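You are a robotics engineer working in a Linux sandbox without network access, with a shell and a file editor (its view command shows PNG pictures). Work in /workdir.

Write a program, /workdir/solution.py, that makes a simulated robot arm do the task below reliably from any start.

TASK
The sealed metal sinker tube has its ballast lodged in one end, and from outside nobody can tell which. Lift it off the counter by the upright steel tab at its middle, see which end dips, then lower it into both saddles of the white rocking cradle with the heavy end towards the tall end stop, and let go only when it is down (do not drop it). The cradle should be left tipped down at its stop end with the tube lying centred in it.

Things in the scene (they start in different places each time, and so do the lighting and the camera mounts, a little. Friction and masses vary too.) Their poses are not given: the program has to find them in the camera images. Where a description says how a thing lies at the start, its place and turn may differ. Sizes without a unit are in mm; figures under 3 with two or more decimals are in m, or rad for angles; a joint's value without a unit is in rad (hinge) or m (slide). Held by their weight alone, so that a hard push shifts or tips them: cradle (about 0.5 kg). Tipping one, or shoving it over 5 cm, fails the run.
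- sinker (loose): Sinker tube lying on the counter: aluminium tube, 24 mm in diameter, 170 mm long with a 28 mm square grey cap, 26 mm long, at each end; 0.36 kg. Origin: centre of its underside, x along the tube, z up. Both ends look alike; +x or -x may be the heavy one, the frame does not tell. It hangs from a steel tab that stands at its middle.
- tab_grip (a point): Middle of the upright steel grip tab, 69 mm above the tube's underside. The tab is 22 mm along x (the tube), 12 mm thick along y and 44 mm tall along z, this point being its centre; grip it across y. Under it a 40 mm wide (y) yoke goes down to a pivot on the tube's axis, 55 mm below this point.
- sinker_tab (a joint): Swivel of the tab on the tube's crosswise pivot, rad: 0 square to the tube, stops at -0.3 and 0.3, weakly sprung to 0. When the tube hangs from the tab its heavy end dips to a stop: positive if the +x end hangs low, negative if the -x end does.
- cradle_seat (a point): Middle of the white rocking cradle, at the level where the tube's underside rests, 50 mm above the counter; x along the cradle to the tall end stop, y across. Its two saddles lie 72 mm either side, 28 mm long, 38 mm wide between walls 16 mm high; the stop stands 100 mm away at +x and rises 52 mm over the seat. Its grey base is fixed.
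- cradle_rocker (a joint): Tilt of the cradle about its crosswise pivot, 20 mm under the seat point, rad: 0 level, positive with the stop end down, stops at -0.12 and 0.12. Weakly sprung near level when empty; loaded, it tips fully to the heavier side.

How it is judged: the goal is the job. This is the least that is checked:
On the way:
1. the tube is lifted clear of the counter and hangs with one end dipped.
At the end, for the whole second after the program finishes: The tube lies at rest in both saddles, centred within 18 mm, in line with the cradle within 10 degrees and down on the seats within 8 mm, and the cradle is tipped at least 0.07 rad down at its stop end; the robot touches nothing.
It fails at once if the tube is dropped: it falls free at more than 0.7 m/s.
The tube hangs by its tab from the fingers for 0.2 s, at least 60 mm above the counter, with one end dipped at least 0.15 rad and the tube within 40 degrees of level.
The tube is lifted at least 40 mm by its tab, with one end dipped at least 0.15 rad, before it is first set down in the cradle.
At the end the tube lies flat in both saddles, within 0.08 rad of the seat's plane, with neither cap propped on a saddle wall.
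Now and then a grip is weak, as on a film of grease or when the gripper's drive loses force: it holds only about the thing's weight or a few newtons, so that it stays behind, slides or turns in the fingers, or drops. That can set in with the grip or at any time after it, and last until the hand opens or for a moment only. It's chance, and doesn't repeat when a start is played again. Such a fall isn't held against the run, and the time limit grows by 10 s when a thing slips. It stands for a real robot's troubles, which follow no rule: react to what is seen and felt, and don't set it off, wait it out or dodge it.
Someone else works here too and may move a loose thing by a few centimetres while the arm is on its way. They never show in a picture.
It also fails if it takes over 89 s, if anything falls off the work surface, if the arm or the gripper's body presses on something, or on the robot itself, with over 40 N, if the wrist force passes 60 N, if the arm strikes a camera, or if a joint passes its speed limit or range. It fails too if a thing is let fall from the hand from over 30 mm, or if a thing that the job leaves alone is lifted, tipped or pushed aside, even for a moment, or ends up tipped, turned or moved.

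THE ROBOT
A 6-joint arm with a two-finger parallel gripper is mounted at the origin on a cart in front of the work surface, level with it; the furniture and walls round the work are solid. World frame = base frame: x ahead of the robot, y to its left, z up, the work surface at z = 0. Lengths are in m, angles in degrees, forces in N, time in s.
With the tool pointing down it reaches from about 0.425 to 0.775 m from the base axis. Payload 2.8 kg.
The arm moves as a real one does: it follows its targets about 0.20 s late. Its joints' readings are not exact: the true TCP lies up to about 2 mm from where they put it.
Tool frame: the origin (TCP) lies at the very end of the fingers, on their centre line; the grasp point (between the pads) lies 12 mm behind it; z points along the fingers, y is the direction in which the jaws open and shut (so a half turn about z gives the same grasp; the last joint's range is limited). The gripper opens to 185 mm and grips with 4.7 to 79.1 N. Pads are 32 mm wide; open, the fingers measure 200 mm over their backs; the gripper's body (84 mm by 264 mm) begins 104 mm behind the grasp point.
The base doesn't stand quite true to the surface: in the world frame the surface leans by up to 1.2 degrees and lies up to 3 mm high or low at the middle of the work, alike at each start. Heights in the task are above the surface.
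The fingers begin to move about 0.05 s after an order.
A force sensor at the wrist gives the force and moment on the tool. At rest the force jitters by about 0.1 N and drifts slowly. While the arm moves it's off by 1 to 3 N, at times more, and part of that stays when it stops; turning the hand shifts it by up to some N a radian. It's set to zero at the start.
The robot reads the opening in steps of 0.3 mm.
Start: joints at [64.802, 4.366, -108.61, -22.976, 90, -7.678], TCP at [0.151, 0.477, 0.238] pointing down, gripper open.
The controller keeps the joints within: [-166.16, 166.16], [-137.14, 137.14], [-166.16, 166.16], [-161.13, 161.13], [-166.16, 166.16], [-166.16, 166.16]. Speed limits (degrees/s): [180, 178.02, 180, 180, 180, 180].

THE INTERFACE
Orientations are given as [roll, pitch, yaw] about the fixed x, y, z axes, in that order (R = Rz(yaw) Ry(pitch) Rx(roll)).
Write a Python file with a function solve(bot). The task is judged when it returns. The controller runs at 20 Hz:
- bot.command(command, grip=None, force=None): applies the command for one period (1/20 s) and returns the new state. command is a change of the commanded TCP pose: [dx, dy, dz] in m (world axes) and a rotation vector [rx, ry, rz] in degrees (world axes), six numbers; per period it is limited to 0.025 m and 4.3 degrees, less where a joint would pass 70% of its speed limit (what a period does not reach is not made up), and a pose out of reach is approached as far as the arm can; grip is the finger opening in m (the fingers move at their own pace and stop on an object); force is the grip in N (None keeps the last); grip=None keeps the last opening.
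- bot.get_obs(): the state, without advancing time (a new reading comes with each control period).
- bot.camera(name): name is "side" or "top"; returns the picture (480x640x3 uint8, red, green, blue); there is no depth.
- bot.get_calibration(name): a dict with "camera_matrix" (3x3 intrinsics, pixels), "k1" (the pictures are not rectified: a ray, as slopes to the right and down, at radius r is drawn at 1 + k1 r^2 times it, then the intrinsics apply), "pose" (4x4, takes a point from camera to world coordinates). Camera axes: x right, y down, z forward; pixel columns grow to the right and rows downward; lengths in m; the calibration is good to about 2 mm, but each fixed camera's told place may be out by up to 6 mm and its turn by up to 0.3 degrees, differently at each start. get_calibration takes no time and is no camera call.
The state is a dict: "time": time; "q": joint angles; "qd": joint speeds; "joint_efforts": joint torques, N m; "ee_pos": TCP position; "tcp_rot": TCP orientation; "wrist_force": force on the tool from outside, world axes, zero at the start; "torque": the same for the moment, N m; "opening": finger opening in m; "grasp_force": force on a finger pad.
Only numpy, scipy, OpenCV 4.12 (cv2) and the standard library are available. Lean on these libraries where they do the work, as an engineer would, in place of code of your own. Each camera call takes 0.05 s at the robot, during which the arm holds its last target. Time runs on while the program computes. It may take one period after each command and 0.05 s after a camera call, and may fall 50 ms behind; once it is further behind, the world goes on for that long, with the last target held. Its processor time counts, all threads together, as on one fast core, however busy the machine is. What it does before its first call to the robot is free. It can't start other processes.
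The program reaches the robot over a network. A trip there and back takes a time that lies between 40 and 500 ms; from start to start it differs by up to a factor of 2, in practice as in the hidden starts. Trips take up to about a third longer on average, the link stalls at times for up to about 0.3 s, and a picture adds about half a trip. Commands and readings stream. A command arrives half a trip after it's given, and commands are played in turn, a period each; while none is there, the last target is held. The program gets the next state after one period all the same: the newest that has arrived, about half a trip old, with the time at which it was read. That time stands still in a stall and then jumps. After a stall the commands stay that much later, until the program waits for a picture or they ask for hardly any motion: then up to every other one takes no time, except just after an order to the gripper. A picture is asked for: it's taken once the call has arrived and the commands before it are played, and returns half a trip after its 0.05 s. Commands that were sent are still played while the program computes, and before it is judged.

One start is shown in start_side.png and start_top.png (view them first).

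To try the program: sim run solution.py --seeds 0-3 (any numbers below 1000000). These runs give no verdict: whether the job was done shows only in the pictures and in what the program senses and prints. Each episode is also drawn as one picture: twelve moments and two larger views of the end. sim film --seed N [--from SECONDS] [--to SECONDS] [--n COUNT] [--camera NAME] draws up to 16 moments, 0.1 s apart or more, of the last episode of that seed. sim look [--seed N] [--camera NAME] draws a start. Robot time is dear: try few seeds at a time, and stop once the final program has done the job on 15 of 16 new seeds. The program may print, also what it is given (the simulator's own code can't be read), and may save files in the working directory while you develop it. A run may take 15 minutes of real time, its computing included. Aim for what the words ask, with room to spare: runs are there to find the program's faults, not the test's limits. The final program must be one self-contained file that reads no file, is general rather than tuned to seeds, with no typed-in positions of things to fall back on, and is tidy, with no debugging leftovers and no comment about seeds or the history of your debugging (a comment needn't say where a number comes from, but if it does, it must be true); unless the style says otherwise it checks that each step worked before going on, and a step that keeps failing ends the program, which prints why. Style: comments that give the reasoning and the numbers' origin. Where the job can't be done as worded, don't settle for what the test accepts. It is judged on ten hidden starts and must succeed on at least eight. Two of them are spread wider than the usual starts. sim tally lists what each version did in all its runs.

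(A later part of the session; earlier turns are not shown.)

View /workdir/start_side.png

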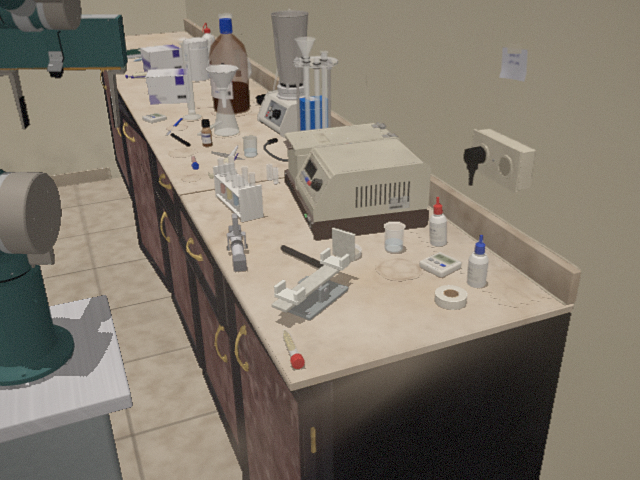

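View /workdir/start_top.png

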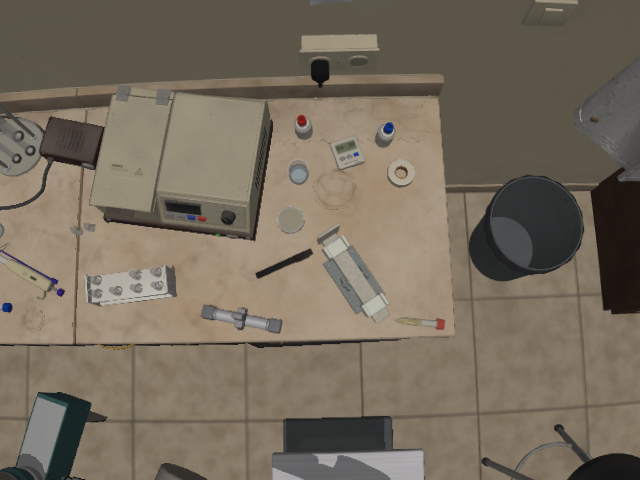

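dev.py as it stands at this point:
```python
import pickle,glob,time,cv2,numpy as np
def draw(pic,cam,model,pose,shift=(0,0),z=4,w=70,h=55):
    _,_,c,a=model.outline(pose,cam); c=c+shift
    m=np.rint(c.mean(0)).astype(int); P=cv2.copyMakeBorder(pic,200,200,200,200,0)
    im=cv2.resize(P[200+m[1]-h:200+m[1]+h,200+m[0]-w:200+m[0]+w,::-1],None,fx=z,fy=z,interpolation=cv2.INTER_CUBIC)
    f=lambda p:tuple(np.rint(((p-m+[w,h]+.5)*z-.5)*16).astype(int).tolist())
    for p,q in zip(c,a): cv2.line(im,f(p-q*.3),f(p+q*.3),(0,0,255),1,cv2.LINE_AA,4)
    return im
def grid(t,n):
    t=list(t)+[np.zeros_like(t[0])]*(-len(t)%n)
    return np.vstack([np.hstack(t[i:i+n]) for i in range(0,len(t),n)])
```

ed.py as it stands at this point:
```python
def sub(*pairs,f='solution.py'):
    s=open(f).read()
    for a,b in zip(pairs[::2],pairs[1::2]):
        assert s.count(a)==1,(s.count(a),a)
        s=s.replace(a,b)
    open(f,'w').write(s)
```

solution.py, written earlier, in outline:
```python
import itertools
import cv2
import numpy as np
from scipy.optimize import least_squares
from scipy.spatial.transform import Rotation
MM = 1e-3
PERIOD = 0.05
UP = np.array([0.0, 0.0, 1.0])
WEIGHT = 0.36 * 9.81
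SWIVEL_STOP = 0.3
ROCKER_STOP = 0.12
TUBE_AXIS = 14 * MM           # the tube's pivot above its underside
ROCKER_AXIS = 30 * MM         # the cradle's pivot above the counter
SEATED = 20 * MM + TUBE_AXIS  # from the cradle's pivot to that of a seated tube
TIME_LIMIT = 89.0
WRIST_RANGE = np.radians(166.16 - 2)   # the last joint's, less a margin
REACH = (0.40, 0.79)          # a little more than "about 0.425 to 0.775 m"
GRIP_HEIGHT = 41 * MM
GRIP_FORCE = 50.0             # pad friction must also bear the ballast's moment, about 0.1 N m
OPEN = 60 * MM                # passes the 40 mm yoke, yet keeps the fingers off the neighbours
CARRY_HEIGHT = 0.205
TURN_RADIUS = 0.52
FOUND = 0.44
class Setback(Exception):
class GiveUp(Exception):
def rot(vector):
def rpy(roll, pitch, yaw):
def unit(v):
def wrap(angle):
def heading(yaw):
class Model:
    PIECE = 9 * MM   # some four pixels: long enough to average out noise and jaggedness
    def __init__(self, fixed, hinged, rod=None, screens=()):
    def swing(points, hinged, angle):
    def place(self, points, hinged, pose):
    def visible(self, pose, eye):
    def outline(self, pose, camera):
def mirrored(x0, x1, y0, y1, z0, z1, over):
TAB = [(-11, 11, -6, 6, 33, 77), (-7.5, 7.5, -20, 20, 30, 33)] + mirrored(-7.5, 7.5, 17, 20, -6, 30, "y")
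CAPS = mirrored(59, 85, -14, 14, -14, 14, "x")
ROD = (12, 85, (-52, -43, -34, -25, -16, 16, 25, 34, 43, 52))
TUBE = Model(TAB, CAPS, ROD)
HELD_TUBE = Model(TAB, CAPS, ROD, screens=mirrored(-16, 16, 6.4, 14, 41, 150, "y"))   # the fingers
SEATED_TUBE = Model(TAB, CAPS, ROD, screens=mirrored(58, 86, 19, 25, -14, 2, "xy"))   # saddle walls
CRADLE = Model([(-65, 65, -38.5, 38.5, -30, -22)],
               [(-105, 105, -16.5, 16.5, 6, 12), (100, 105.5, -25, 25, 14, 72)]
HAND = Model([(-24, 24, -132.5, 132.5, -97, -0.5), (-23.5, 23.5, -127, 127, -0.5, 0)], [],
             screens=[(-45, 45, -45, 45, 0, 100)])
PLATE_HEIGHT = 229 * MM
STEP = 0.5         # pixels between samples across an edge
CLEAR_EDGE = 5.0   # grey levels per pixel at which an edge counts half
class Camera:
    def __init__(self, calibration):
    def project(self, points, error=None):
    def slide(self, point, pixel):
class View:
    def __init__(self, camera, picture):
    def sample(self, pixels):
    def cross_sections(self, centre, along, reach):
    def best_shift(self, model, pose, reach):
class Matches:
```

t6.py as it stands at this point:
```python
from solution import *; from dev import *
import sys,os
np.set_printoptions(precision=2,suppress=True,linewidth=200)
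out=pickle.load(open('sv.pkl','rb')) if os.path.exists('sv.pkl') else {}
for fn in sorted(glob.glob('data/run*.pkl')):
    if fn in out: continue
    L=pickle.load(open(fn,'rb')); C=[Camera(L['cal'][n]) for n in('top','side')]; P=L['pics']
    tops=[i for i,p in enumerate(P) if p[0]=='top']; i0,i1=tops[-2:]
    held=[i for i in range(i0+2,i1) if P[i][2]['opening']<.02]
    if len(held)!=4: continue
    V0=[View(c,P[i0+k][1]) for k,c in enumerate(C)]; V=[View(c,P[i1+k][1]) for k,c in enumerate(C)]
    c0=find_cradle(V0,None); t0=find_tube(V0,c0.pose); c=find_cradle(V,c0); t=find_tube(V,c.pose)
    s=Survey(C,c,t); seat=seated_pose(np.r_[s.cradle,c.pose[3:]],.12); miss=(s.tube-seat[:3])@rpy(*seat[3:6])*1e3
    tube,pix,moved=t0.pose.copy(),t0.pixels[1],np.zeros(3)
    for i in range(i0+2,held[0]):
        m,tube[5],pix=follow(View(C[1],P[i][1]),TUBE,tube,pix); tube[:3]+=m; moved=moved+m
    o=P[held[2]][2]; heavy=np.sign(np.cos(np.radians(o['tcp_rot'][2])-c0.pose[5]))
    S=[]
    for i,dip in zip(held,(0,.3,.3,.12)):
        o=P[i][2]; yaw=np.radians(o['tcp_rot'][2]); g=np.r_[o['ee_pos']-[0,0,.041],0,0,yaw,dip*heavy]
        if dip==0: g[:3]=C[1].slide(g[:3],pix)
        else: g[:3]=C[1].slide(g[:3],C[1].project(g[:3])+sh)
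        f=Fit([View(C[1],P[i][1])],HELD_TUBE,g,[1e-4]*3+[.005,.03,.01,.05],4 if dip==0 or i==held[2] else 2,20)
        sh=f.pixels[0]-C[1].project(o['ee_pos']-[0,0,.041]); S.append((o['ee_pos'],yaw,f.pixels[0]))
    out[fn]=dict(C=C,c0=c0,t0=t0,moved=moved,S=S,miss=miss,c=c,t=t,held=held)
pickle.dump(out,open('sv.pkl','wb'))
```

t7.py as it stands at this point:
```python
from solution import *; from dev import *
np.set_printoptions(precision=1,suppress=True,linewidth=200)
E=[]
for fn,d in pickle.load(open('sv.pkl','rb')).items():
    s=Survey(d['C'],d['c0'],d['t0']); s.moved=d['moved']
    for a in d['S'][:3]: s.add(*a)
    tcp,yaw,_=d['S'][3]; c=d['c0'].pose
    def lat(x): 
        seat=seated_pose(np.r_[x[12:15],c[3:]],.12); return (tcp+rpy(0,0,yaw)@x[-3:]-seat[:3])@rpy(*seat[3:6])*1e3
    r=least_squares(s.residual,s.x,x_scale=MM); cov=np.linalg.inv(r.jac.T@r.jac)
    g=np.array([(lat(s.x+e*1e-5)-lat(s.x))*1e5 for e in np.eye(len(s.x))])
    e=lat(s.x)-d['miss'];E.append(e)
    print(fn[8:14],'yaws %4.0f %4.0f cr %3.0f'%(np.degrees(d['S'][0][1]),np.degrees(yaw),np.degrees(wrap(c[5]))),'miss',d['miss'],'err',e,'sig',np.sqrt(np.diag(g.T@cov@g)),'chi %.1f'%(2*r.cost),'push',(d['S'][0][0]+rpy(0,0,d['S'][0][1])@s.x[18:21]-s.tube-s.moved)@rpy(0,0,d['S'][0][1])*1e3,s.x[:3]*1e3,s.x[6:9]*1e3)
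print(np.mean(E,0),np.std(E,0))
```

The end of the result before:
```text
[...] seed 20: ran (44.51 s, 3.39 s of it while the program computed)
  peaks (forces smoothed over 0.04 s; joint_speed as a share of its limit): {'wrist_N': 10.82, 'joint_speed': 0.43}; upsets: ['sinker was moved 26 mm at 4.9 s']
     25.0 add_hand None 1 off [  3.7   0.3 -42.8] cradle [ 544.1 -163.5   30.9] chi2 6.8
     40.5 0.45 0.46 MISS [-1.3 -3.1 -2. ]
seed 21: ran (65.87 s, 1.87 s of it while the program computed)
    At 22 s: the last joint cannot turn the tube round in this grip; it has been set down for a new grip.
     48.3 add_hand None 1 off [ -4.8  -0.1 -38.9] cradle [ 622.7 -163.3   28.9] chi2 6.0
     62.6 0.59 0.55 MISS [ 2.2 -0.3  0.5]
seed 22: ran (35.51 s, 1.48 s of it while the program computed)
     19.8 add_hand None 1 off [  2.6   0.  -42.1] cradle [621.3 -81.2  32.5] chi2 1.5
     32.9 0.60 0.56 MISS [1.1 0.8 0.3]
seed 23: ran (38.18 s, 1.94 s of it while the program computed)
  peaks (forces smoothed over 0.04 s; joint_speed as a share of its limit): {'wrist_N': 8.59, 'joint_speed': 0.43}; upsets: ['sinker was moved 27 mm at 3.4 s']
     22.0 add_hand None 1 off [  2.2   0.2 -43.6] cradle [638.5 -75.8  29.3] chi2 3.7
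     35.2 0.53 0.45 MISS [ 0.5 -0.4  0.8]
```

```bash
cd /workdir; grep -A8 "^seed 18: s" r1.txt; grep -A22 "^seed 20: r" r1.txt; grep drawn r1.txt | grep -E "seed (18|20)"; sim film --seed 18 --from 4 --to 7.6 --n 8
```

```text
seed 18: stopped at 7.61 s: the force at the wrist passed 60 N (7.61 s, 0.99 s of it while the program computed)
  peaks (forces smoothed over 0.04 s; joint_speed as a share of its limit): {'wrist_N': 64.24, 'joint_speed': 0.21}; upsets: ['sinker was moved 35 mm at 4.5 s']
  printed:
    tag 263111
      0.0 look cradle [ 0.59  -0.042  0.029  0.008 -0.008 -0.028 -0.026] 0.68 tube [ 0.603  0.149  0.013 -0.002  0.013  2.687  0.008] 0.58
          follow (array([32. , 19.2,  0. ]), np.float64(0.002))
seed 19: ran (64.43 s, 2.39 s of it while the program computed)
  peaks (forces smoothed over 0.04 s; joint_speed as a share of its limit): {'wrist_N': 15.64, 'joint_speed': 0.43}
  printed:
seed 20: ran (44.51 s, 3.39 s of it while the program computed)
  peaks (forces smoothed over 0.04 s; joint_speed as a share of its limit): {'wrist_N': 10.82, 'joint_speed': 0.43}; upsets: ['sinker was moved 26 mm at 4.9 s']
  printed:
    tag 298604
      0.0 look cradle [ 0.546 -0.163  0.029  0.002 -0.012  0.24  -0.022] 0.56 tube [ 0.481  0.221  0.011 -0.01  -0.009  0.536  0.005] 0.48
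          follow (array([-20.6,  14.5,   0. ]), np.float64(0.006))
          follow (array([0., 0., 0.]), np.float64(0.0))
     13.5 add_held False 0 off [  4.   -0.1 -46.1] cradle [ 543.4 -164.7   29.8] chi2 1.5
     17.0 see_held 0.27 turn 0.01 sw 0.30 stray [-0.1 -1.2]
     17.0 see_held 0.46 turn 0.02 sw -0.33 stray [-0.8 -0.7]
     18.0 add_held False 0 off [  1.7   0.2 -42.5] cradle [ 542.  -165.6   32.3] chi2 5.5
     25.0 add_hand None 1 off [  3.7   0.3 -42.8] cradle [ 544.1 -163.5   30.9] chi2 6.8
     25.0 see_held 0.46 turn -0.01 sw -0.33 stray [-2.2 -0.1]
     25.0 add_held False 1 off [  5.9  -0.2 -44.2] cradle [ 545.4 -163.9   28.8] chi2 9.6
          follow (array([0., 0., 0.]), np.float64(0.0))
     34.0 lower_until_borne True dz -1.2 F 14.1
     34.0 see_held 0.45 turn 0.01 sw -0.11 stray [0.  1.1]
     34.0 add_held False 1 off [  6.4   0.2 -44. ] cradle [ 545.4 -163.5   30.2] chi2 13.2
     40.5 look cradle [ 0.548 -0.161  0.027  0.002 -0.012  0.239  0.12 ] 0.45 tube [ 0.548 -0.168  0.061 -0.001  0.091  0.243  0.014] 0.46 MISS [-1.3 -3.1 -2. ]
    Done: the tube lies in the cradle, which is tipped down at its stop.
seed 21: ran (65.87 s, 1.87 s of it while the program computed)
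  peaks (forces smoothed over 0.04 s; joint_speed as a share of its limit): {'wrist_N': 15.77, 'joint_speed': 0.42}
  printed:
seed 18 drawn, picture: /workdir/pics/film_54_18.png
seed 20 drawn, picture: /workdir/pics/film_54_20.png
picture: /workdir/pics/part_0_18.png
```

View /workdir/pics/film_54_18.png

```bash
cd /workdir; python3 - <<'E'
from dev import *
np.set_printoptions(precision=3,suppress=True,linewidth=200)
L=pickle.load(open('data/run263111.pkl','rb'))
for t,o in L['log'][-40:]: print('%.2f'%o['time'],t,o['ee_pos'],o['wrist_force'].round(1),o['q'].round(1))
L2=pickle.load(open('data/run298604.pkl','rb'))
cv2.imwrite('pics/z.png',np.vstack([np.hstack([cv2.resize(p[1][100:380,160:500,::-1],None,fx=2,fy=2) for p in P]) for P in (L['pics'][:3],[L2['pics'][0]]+L2['pics'][-2:])]))
E
```

View /workdir/pics/z.png

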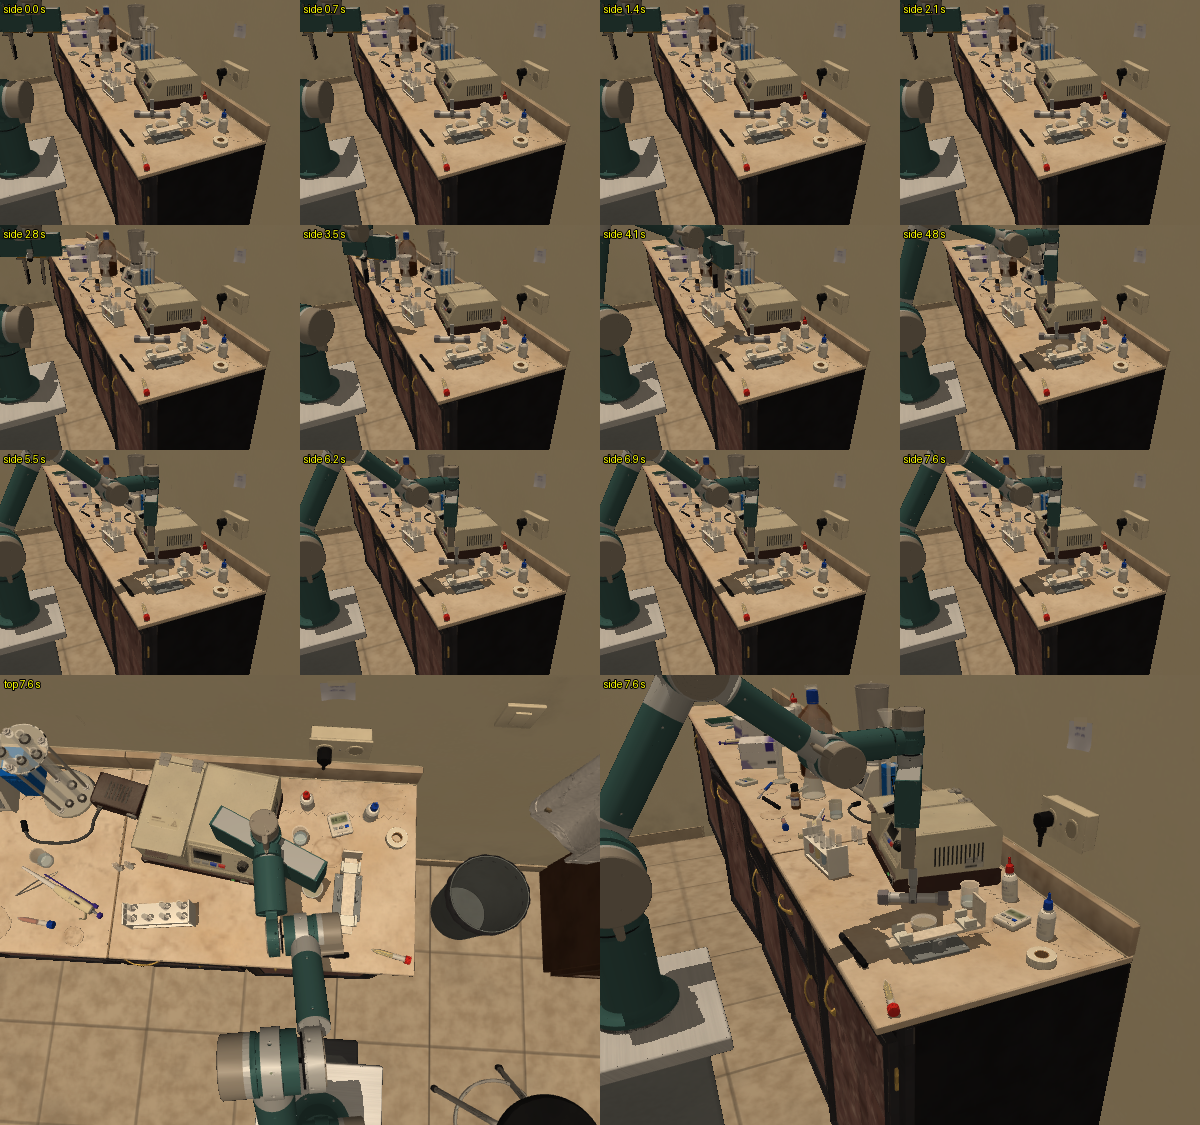

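```text
4.87 [ 0.602  0.149  0.115 -0.454] [0.604 0.151 0.201] [3.2 0.6 1.7] [  7.9  24.7 -89.7 -24.9  90.   33.7]
4.97 [ 0.602  0.149  0.115 -0.454] [0.604 0.151 0.189] [2.7 1.  0.4] [  7.8  25.6 -91.1 -26.9  90.   33.7]
5.03 [ 0.602  0.149  0.115 -0.454] [0.604 0.151 0.182] [2.2 0.7 0.1] [  7.8  26.1 -91.8 -28.2  90.   33.7]
5.08 [ 0.602  0.149  0.115 -0.454] [0.604 0.151 0.174] [2.8 1.1 0.1] [  7.8  26.7 -92.6 -29.6  90.   33.8]
5.12 [ 0.602  0.149  0.115 -0.454] [0.604 0.151 0.166] [2.9 0.8 0.1] [  7.8  27.3 -93.5 -31.   90.   33.8]
5.17 [ 0.602  0.149  0.115 -0.454] [0.604 0.151 0.158] [2.4 0.7 0. ] [  7.8  28.  -94.3 -32.5  90.   33.8]
5.22 [ 0.602  0.149  0.115 -0.454] [0.604 0.15  0.149] [ 3.3  0.4 -0.2] [  7.8  28.7 -95.  -33.8  90.   33.8]
5.28 [ 0.602  0.149  0.115 -0.454] [0.603 0.15  0.142] [ 2.9  0.6 -0.8] [  7.8  29.4 -95.7 -35.1  90.   33.8]
5.33 [ 0.602  0.149  0.115 -0.454] [0.603 0.15  0.135] [ 3.2  0.5 -0.8] [  7.8  30.  -96.3 -36.2  90.   33.8]
5.38 [ 0.602  0.149  0.115 -0.454] [0.603 0.15  0.13 ] [ 2.8  0.9 -0.1] [  7.8  30.5 -96.7 -37.2  90.   33.8]
5.41 [ 0.602  0.149  0.115 -0.454] [0.603 0.15  0.127] [ 2.5  1.3 -0.6] [  7.8  30.8 -97.  -37.7  90.   33.8]
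5.46 [ 0.602  0.149  0.115 -0.454] [0.603 0.15  0.123] [ 2.5  1.  -1.1] [  7.8  31.1 -97.3 -38.4  90.   33.8]
5.51 [ 0.602  0.149  0.115 -0.454] [0.603 0.15  0.12 ] [ 3.   0.8 -0.8] [  7.8  31.4 -97.6 -38.9  90.   33.8]
5.56 [ 0.602  0.149  0.115 -0.454] [0.603 0.15  0.118] [ 3.   0.6 -0.4] [  7.8  31.5 -97.7 -39.2  90.   33.8]
5.63 [ 0.602  0.149  0.115 -0.454] [0.603 0.15  0.117] [ 2.6  0.8 -0.4] [  7.8  31.6 -97.9 -39.5  90.   33.8]
5.68 [ 0.602  0.149  0.115 -0.454] [0.603 0.15  0.117] [3.  0.7 0. ] [  7.8  31.7 -97.9 -39.6  90.   33.8]
5.72 [ 0.602  0.149  0.115 -0.454] [0.603 0.15  0.117] [2.9 0.5 0.1] [  7.8  31.7 -97.9 -39.7  90.   33.8]
5.78 [ 0.602  0.149  0.115 -0.454] [0.603 0.149 0.117] [ 2.8  0.8 -0. ] [  7.7  31.7 -98.  -39.7  90.   33.8]
5.83 [ 0.602  0.149  0.115 -0.454] [0.603 0.149 0.117] [ 2.8  0.7 -0. ] [  7.7  31.7 -98.  -39.8  90.   33.8]
5.88 [ 0.602  0.149  0.115 -0.454] [0.603 0.149 0.116] [2.6 0.8 0. ] [  7.7  31.7 -98.  -39.8  90.   33.8]
5.88 [ 0.602  0.149  0.115 -0.454] [0.603 0.149 0.116] [ 2.7  0.8 -0.1] [  7.7  31.7 -98.  -39.8  90.   33.8]
5.93 [ 0.602  0.149  0.115 -0.454] [0.603 0.149 0.116] [ 2.8  0.7 -0. ] [  7.7  31.7 -98.  -39.8  90.   33.8]
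6.03 [ 0.602  0.149  0.115 -0.454] [0.603 0.149 0.116] [2.8 0.8 0.1] [  7.7  31.7 -98.  -39.8  90.   33.8]
6.07 [ 0.602  0.149  0.115 -0.454] [0.603 0.149 0.116] [2.8 0.6 0.1] [  7.7  31.7 -98.  -39.8  90.   33.8]
6.09 [ 0.602  0.149  0.115 -0.454] [0.603 0.149 0.116] [ 2.6  0.7 -0.1] [  7.7  31.7 -98.  -39.8  90.   33.8]
6.14 [ 0.602  0.149  0.115 -0.454] [0.603 0.149 0.116] [2.8 0.7 0. ] [  7.7  31.7 -98.  -39.8  90.   33.8]
6.21 [ 0.602  0.149  0.115 -0.454] [0.603 0.149 0.116] [ 2.8  0.8 -0. ] [  7.7  31.8 -98.  -39.8  90.   33.8]
6.84 [ 0.604  0.15   0.116 -0.454] [0.602 0.149 0.116] [2.8 0.7 0. ] [  7.7  31.8 -98.  -39.8  90.   33.8]
6.85 [ 0.606  0.151  0.116 -0.454] [0.602 0.149 0.116] [2.9 0.7 0. ] [  7.7  31.8 -98.  -39.8  90.   33.8]
6.90 [ 0.609  0.153  0.116 -0.454] [0.602 0.149 0.116] [2.8 0.7 0.1] [  7.7  31.8 -98.  -39.8  90.   33.8]
6.98 [ 0.613  0.155  0.116 -0.454] [0.602 0.149 0.116] [2.9 0.7 0. ] [  7.7  31.8 -98.  -39.8  90.   33.8]
7.03 [ 0.616  0.157  0.115 -0.453] [0.602 0.149 0.116] [2.7 0.7 0.1] [  7.7  31.8 -98.  -39.8  90.   33.8]
7.07 [ 0.62   0.16   0.115 -0.453] [0.602 0.149 0.116] [2.6 0.8 0.2] [  7.7  31.8 -98.  -39.8  90.   33.8]
7.12 [ 0.624  0.162  0.115 -0.453] [0.602 0.149 0.116] [2.8 0.6 0. ] [  7.7  31.8 -98.  -39.8  90.   33.8]
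7.19 [ 0.628  0.164  0.115 -0.453] [0.602 0.149 0.116] [2.7 0.5 0.1] [  7.7  31.8 -98.  -39.8  90.   33.8]
7.24 [ 0.631  0.166  0.115 -0.452] [0.602 0.149 0.116] [2.8 0.6 0.6] [  7.7  31.8 -98.  -39.8  90.   33.8]
7.29 [ 0.633  0.167  0.115 -0.452] [0.602 0.149 0.115] [2.6 0.4 0.7] [  7.7  31.8 -98.  -39.8  90.   33.8]
7.35 [ 0.634  0.168  0.115 -0.452] [0.603 0.149 0.114] [ 2.2  0.4 -0.7] [  7.7  32.  -97.9 -39.8  90.   33.8]
7.40 [ 0.634  0.168  0.115 -0.452] [0.605 0.15  0.114] [ 2.2  0.9 -0.6] [  7.7  32.3 -97.5 -39.6  90.   33.9]
7.43 [ 0.634  0.168  0.115 -0.452] [0.607 0.15  0.114] [2.4 0.4 0. ] [  7.7  32.5 -97.  -39.4  90.   34. ]
```

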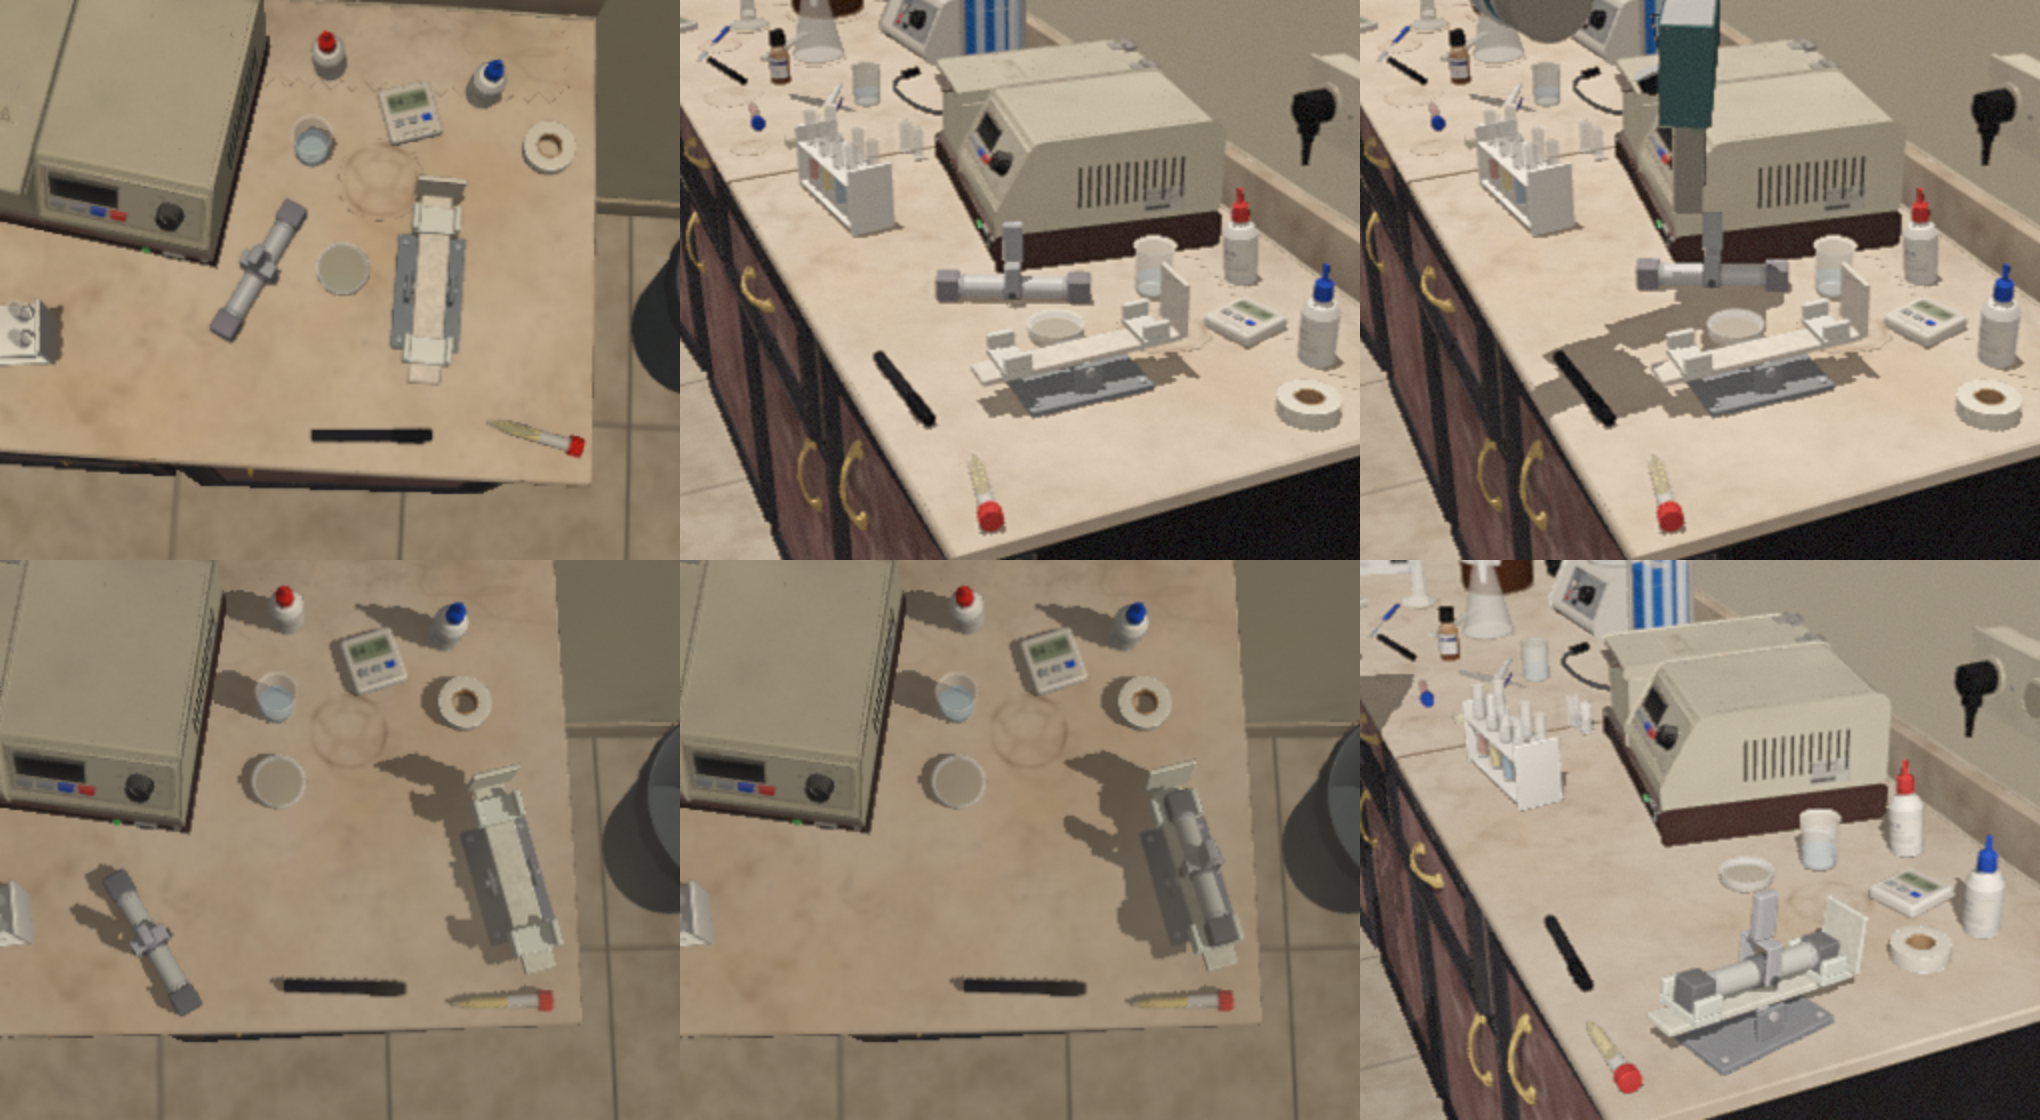

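```bash
cd /workdir; cat > t9.py <<'E'
from solution import *; from dev import *
import re
np.set_printoptions(precision=3,suppress=True,linewidth=200)
txt=open('r1.txt').read()
for m in re.finditer(r"moved \d+ mm at ([\d.]+) s.*\n.*\n\s+tag (\d+)\n.*tube \[\s*(\S+)\s+(\S+)",txt):
    L=pickle.load(open(f'data/run{m[2]}.pkl','rb')); o=min((o for _,o in L['log']),key=lambda o:abs(o['time']-float(m[1])))
    print(m[1],o['ee_pos']-[float(m[3]),float(m[4]),0])
for fn in sorted(glob.glob('data/run*.pkl')+glob.glob('data/old/run*.pkl')):
    L=pickle.load(open(fn,'rb')); C=[Camera(L['cal'][n]) for n in('top','side')]
    V=[View(c,L['pics'][i][1]) for c,i in zip(C,(0,1))]
    c=find_cradle(V,None); t=find_tube(V,c.pose); r=[]
    for v in V:
        g=np.sqrt((cv2.Sobel(v.image,-1,0,1)**2+cv2.Sobel(v.image,-1,1,0)**2).mean(2))/8
        r+=[*np.percentile(g,(50,95))]+[Fit([v],m,f.pose,STANDING,5).score for m,f in((CRADLE,c),(TUBE,t))]
    print(fn[-10:-4],np.round(r,2))
E
export OMP_NUM_THREADS=1; python3 t9.py &
python3 - <<'E'
from ed import sub
sub("i0,i1=tops[-2:]","\n    if len(tops)<3: continue\n    i0,it,i1=tops[-3:]","if P[i][2]['opening']<.02]","if P[i][2]['opening']<.02 and i!=it]","held=held)","held=held,top=P[it],sides=[P[i] for i in held])",f='t6.py')
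sub("for a in d['S'][:3]: s.add(*a)","for a in d['S'][:3]: s.add_held(*a)\n    o=d['top'][2]; s.add_hand(View(d['C'][0],d['top'][1]),o['ee_pos'],np.radians(o['tcp_rot'][2]))",
"E=[]","import solution,sys\nsolution.PLATE_HEIGHT=float(sys.argv[1])*MM\nE=[];X=[]","E.append(e)","E.append(e);X.append(np.r_[s.misfit,s.x[:12]*1e3])","print(np.mean(E,0),np.std(E,0))","print(np.mean(E,0),np.std(E,0),np.mean(X,0))",f='t7.py')
E
mv sv.pkl sv_old.pkl; python3 t6.py; wait; python3 t7.py 229; for h in 223 226 232; do python3 t7.py $h | tail -1; done
```

```text
4.2 [-0.097  0.111  0.217]
4.5 [-0.049  0.139  0.221]
4.5 [-0.019  0.041  0.211]
4.9 [-0.115  0.144  0.222]
3.4 [-0.106  0.159  0.225]
266185 [ 0.62 16.86  0.72  0.57  0.87 14.4   0.64  0.52]
267544 [ 0.61 16.38  0.73  0.64  0.87 13.8   0.61  0.56]
268538 [ 0.6  17.44  0.7   0.62  1.11 18.92  0.67  0.63]
269926 [ 0.6  15.45  0.69  0.58  0.83 12.44  0.51  0.5 ]
276301 [ 0.55 13.66  0.68  0.6   1.   16.72  0.64  0.53]
278162 [ 0.65 17.77  0.74  0.56  0.91 16.73  0.65  0.56]
292362 [ 0.62 14.63  0.71  0.52  0.92 15.85  0.63  0.55]
292513 [ 0.59 14.25  0.73  0.57  0.92 16.18  0.67  0.61]
293494 [ 0.61 14.94  0.73  0.63  0.98 17.11  0.63  0.54]
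293736 [ 0.6  15.16  0.72  0.64  0.98 17.06  0.61  0.52]
294607 [ 0.58 15.6   0.69  0.61  0.97 14.58  0.63  0.58]
263111 [ 0.61 14.81  0.72  0.58  0.96 16.94  0.65  0.6 ]
265956 [ 0.63 17.03  0.73  0.61  1.11 18.05  0.68  0.59]
268753 [ 0.6  14.62  0.73  0.59  0.94 15.79  0.62  0.56]
272527 [ 0.54 14.4   0.72  0.64  1.06 17.41  0.66  0.54]
273079 [ 0.61 17.03  0.66  0.61  0.94 17.89  0.62  0.54]
273569 [ 0.58 14.22  0.77  0.64  1.04 16.23  0.67  0.62]
275421 [ 0.63 13.59  0.69  0.51  1.   15.71  0.58  0.58]
289713 [ 0.53 12.58  0.71  0.54  0.99 16.02  0.63  0.52]
290993 [ 0.57 14.93  0.71  0.64  1.02 18.1   0.66  0.57]
292621 [ 0.58 12.4   0.72  0.59  0.86 16.09  0.61  0.54]
294391 [ 0.61 15.46  0.72  0.61  0.98 14.1   0.63  0.53]
298604 [ 0.57 11.52  0.62  0.49  0.83 15.66  0.54  0.49]
265956 yaws   75  149 cr -31 miss [ 1.5 -0.4 -0.6] err [-0.3  0.7  0.7] sig [0.8 1.3 1.1] chi 4.4 push [0.3 1.6 0.1] [1.4 1.3 0.4] [ 0.1 -0.7 -0.2]
268753 yaws   81   -2 cr  -2 miss [ 1.9 -2.7  0.8] err [-0.8  2.6 -1.2] sig [1.  1.2 1.1] chi 9.3 push [0.7 5.5 0.3] [ 0.3 -4.5 -0. ] [ 1.8 -0.8 -0. ]
272527 yaws  109  -17 cr -17 miss [ 2.  -0.7 -0.3] err [-0.6  0.3  0.8] sig [0.8 1.3 1.1] chi 4.9 push [-0.6  0.2 -0. ] [-0.1 -1.4 -2.3] [ 1.5 -1.3  0.4]
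273079 yaws   54   27 cr  27 miss [-0.9 -0.8 -0.2] err [ 1.7 -0.6 -0.2] sig [1.7 1.1 1.1] chi 9.4 push [-0.1  6.   0.1] [ 0.7 -1.5  1.8] [ 3.5 -3.2  0.5]
273569 yaws  176  -13 cr -13 miss [ 2.  -2.2  0.5] err [-0.6  1.5 -0.1] sig [0.8 1.4 1.2] chi 7.0 push [ 0.3 -9.5  0. ] [-2.2 -4.1 -0. ] [ 0.5 -1.1 -0.9]
275421 yaws   56 -165 cr  15 miss [ 0.5 -0.4  0.8] err [ 0.9 -0.4  0.1] sig [1.3 1.2 1.1] chi 4.2 push [-1.2  2.3  0.1] [ 0.5  2.3 -1.5] [ 2.1 -0.1  0.2]
289713 yaws  -80 -164 cr  16 miss [ 1.2 -2.1  0.6] err [ 0.1  1.2 -0.4] sig [1.1 1.  1.1] chi 10.3 push [-0.4 -5.7  0.2] [ 3.3 -1.7 -0.6] [ 2.2 -1.   1.1]
290993 yaws  113  -11 cr -11 miss [ 2.1 -0.5  0.6] err [13.3 -3.1 -1.5] sig [0.9 1.3 1.1] chi 22.2 push [ 1.1 -3.6  0. ] [-2.2 -3.   5.7] [0.8 2.2 3.1]
292621 yaws   92 -152 cr  28 miss [ 0.9 -1.6  0.1] err [-0.2  0.5  1. ] sig [1.6 1.2 1.1] chi 5.1 push [ 0.6 -0.6  0.3] [-1.6 -1.2 -0.1] [ 2.  -2.6  0. ]
294391 yaws   85  149 cr -31 miss [1.1 0.8 0.3] err [ 0.6 -0.3  1.1] sig [0.8 1.3 1.1] chi 1.6 push [-0.2  3.3 -0.1] [ 0.9  1.2 -0. ] [ 1.1 -0.2 -0.1]
298604 yaws   31 -166 cr  14 miss [-1.3 -3.1 -2. ] err [2.8 2.2 1. ] sig [1.3 1.3 1.1] chi 9.6 push [ 0.3 -3.6  0.3] [-0.4  2.5 -2.2] [ 0.8 -1.6 -0.6]
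[1.5 0.4 0.1] [3.9 1.5 0.9] [ 8.   0.  -0.9  0.1 -0.7 -0.1 -0.5  1.5 -0.9  0.3  0.9 -0.3 -1.1]
[1.7 0.4 0.3] [4.  1.4 0.9] [ 9.4 -1.2 -0.4 -1.7 -0.8 -0.5 -0.9  1.2 -1.1 -0.8  0.3  0.6 -1.4]
[1.6 0.4 0.2] [3.9 1.4 0.9] [ 8.3 -0.6 -0.6 -0.8 -0.7 -0.3 -0.7  1.3 -1.  -0.2  0.6  0.1 -1.3]
[1.5 0.4 0. ] [3.9 1.5 0.9] [ 8.7  0.7 -1.2  1.  -0.6  0.1 -0.3  1.6 -0.9  0.9  1.1 -0.7 -1. ]
```

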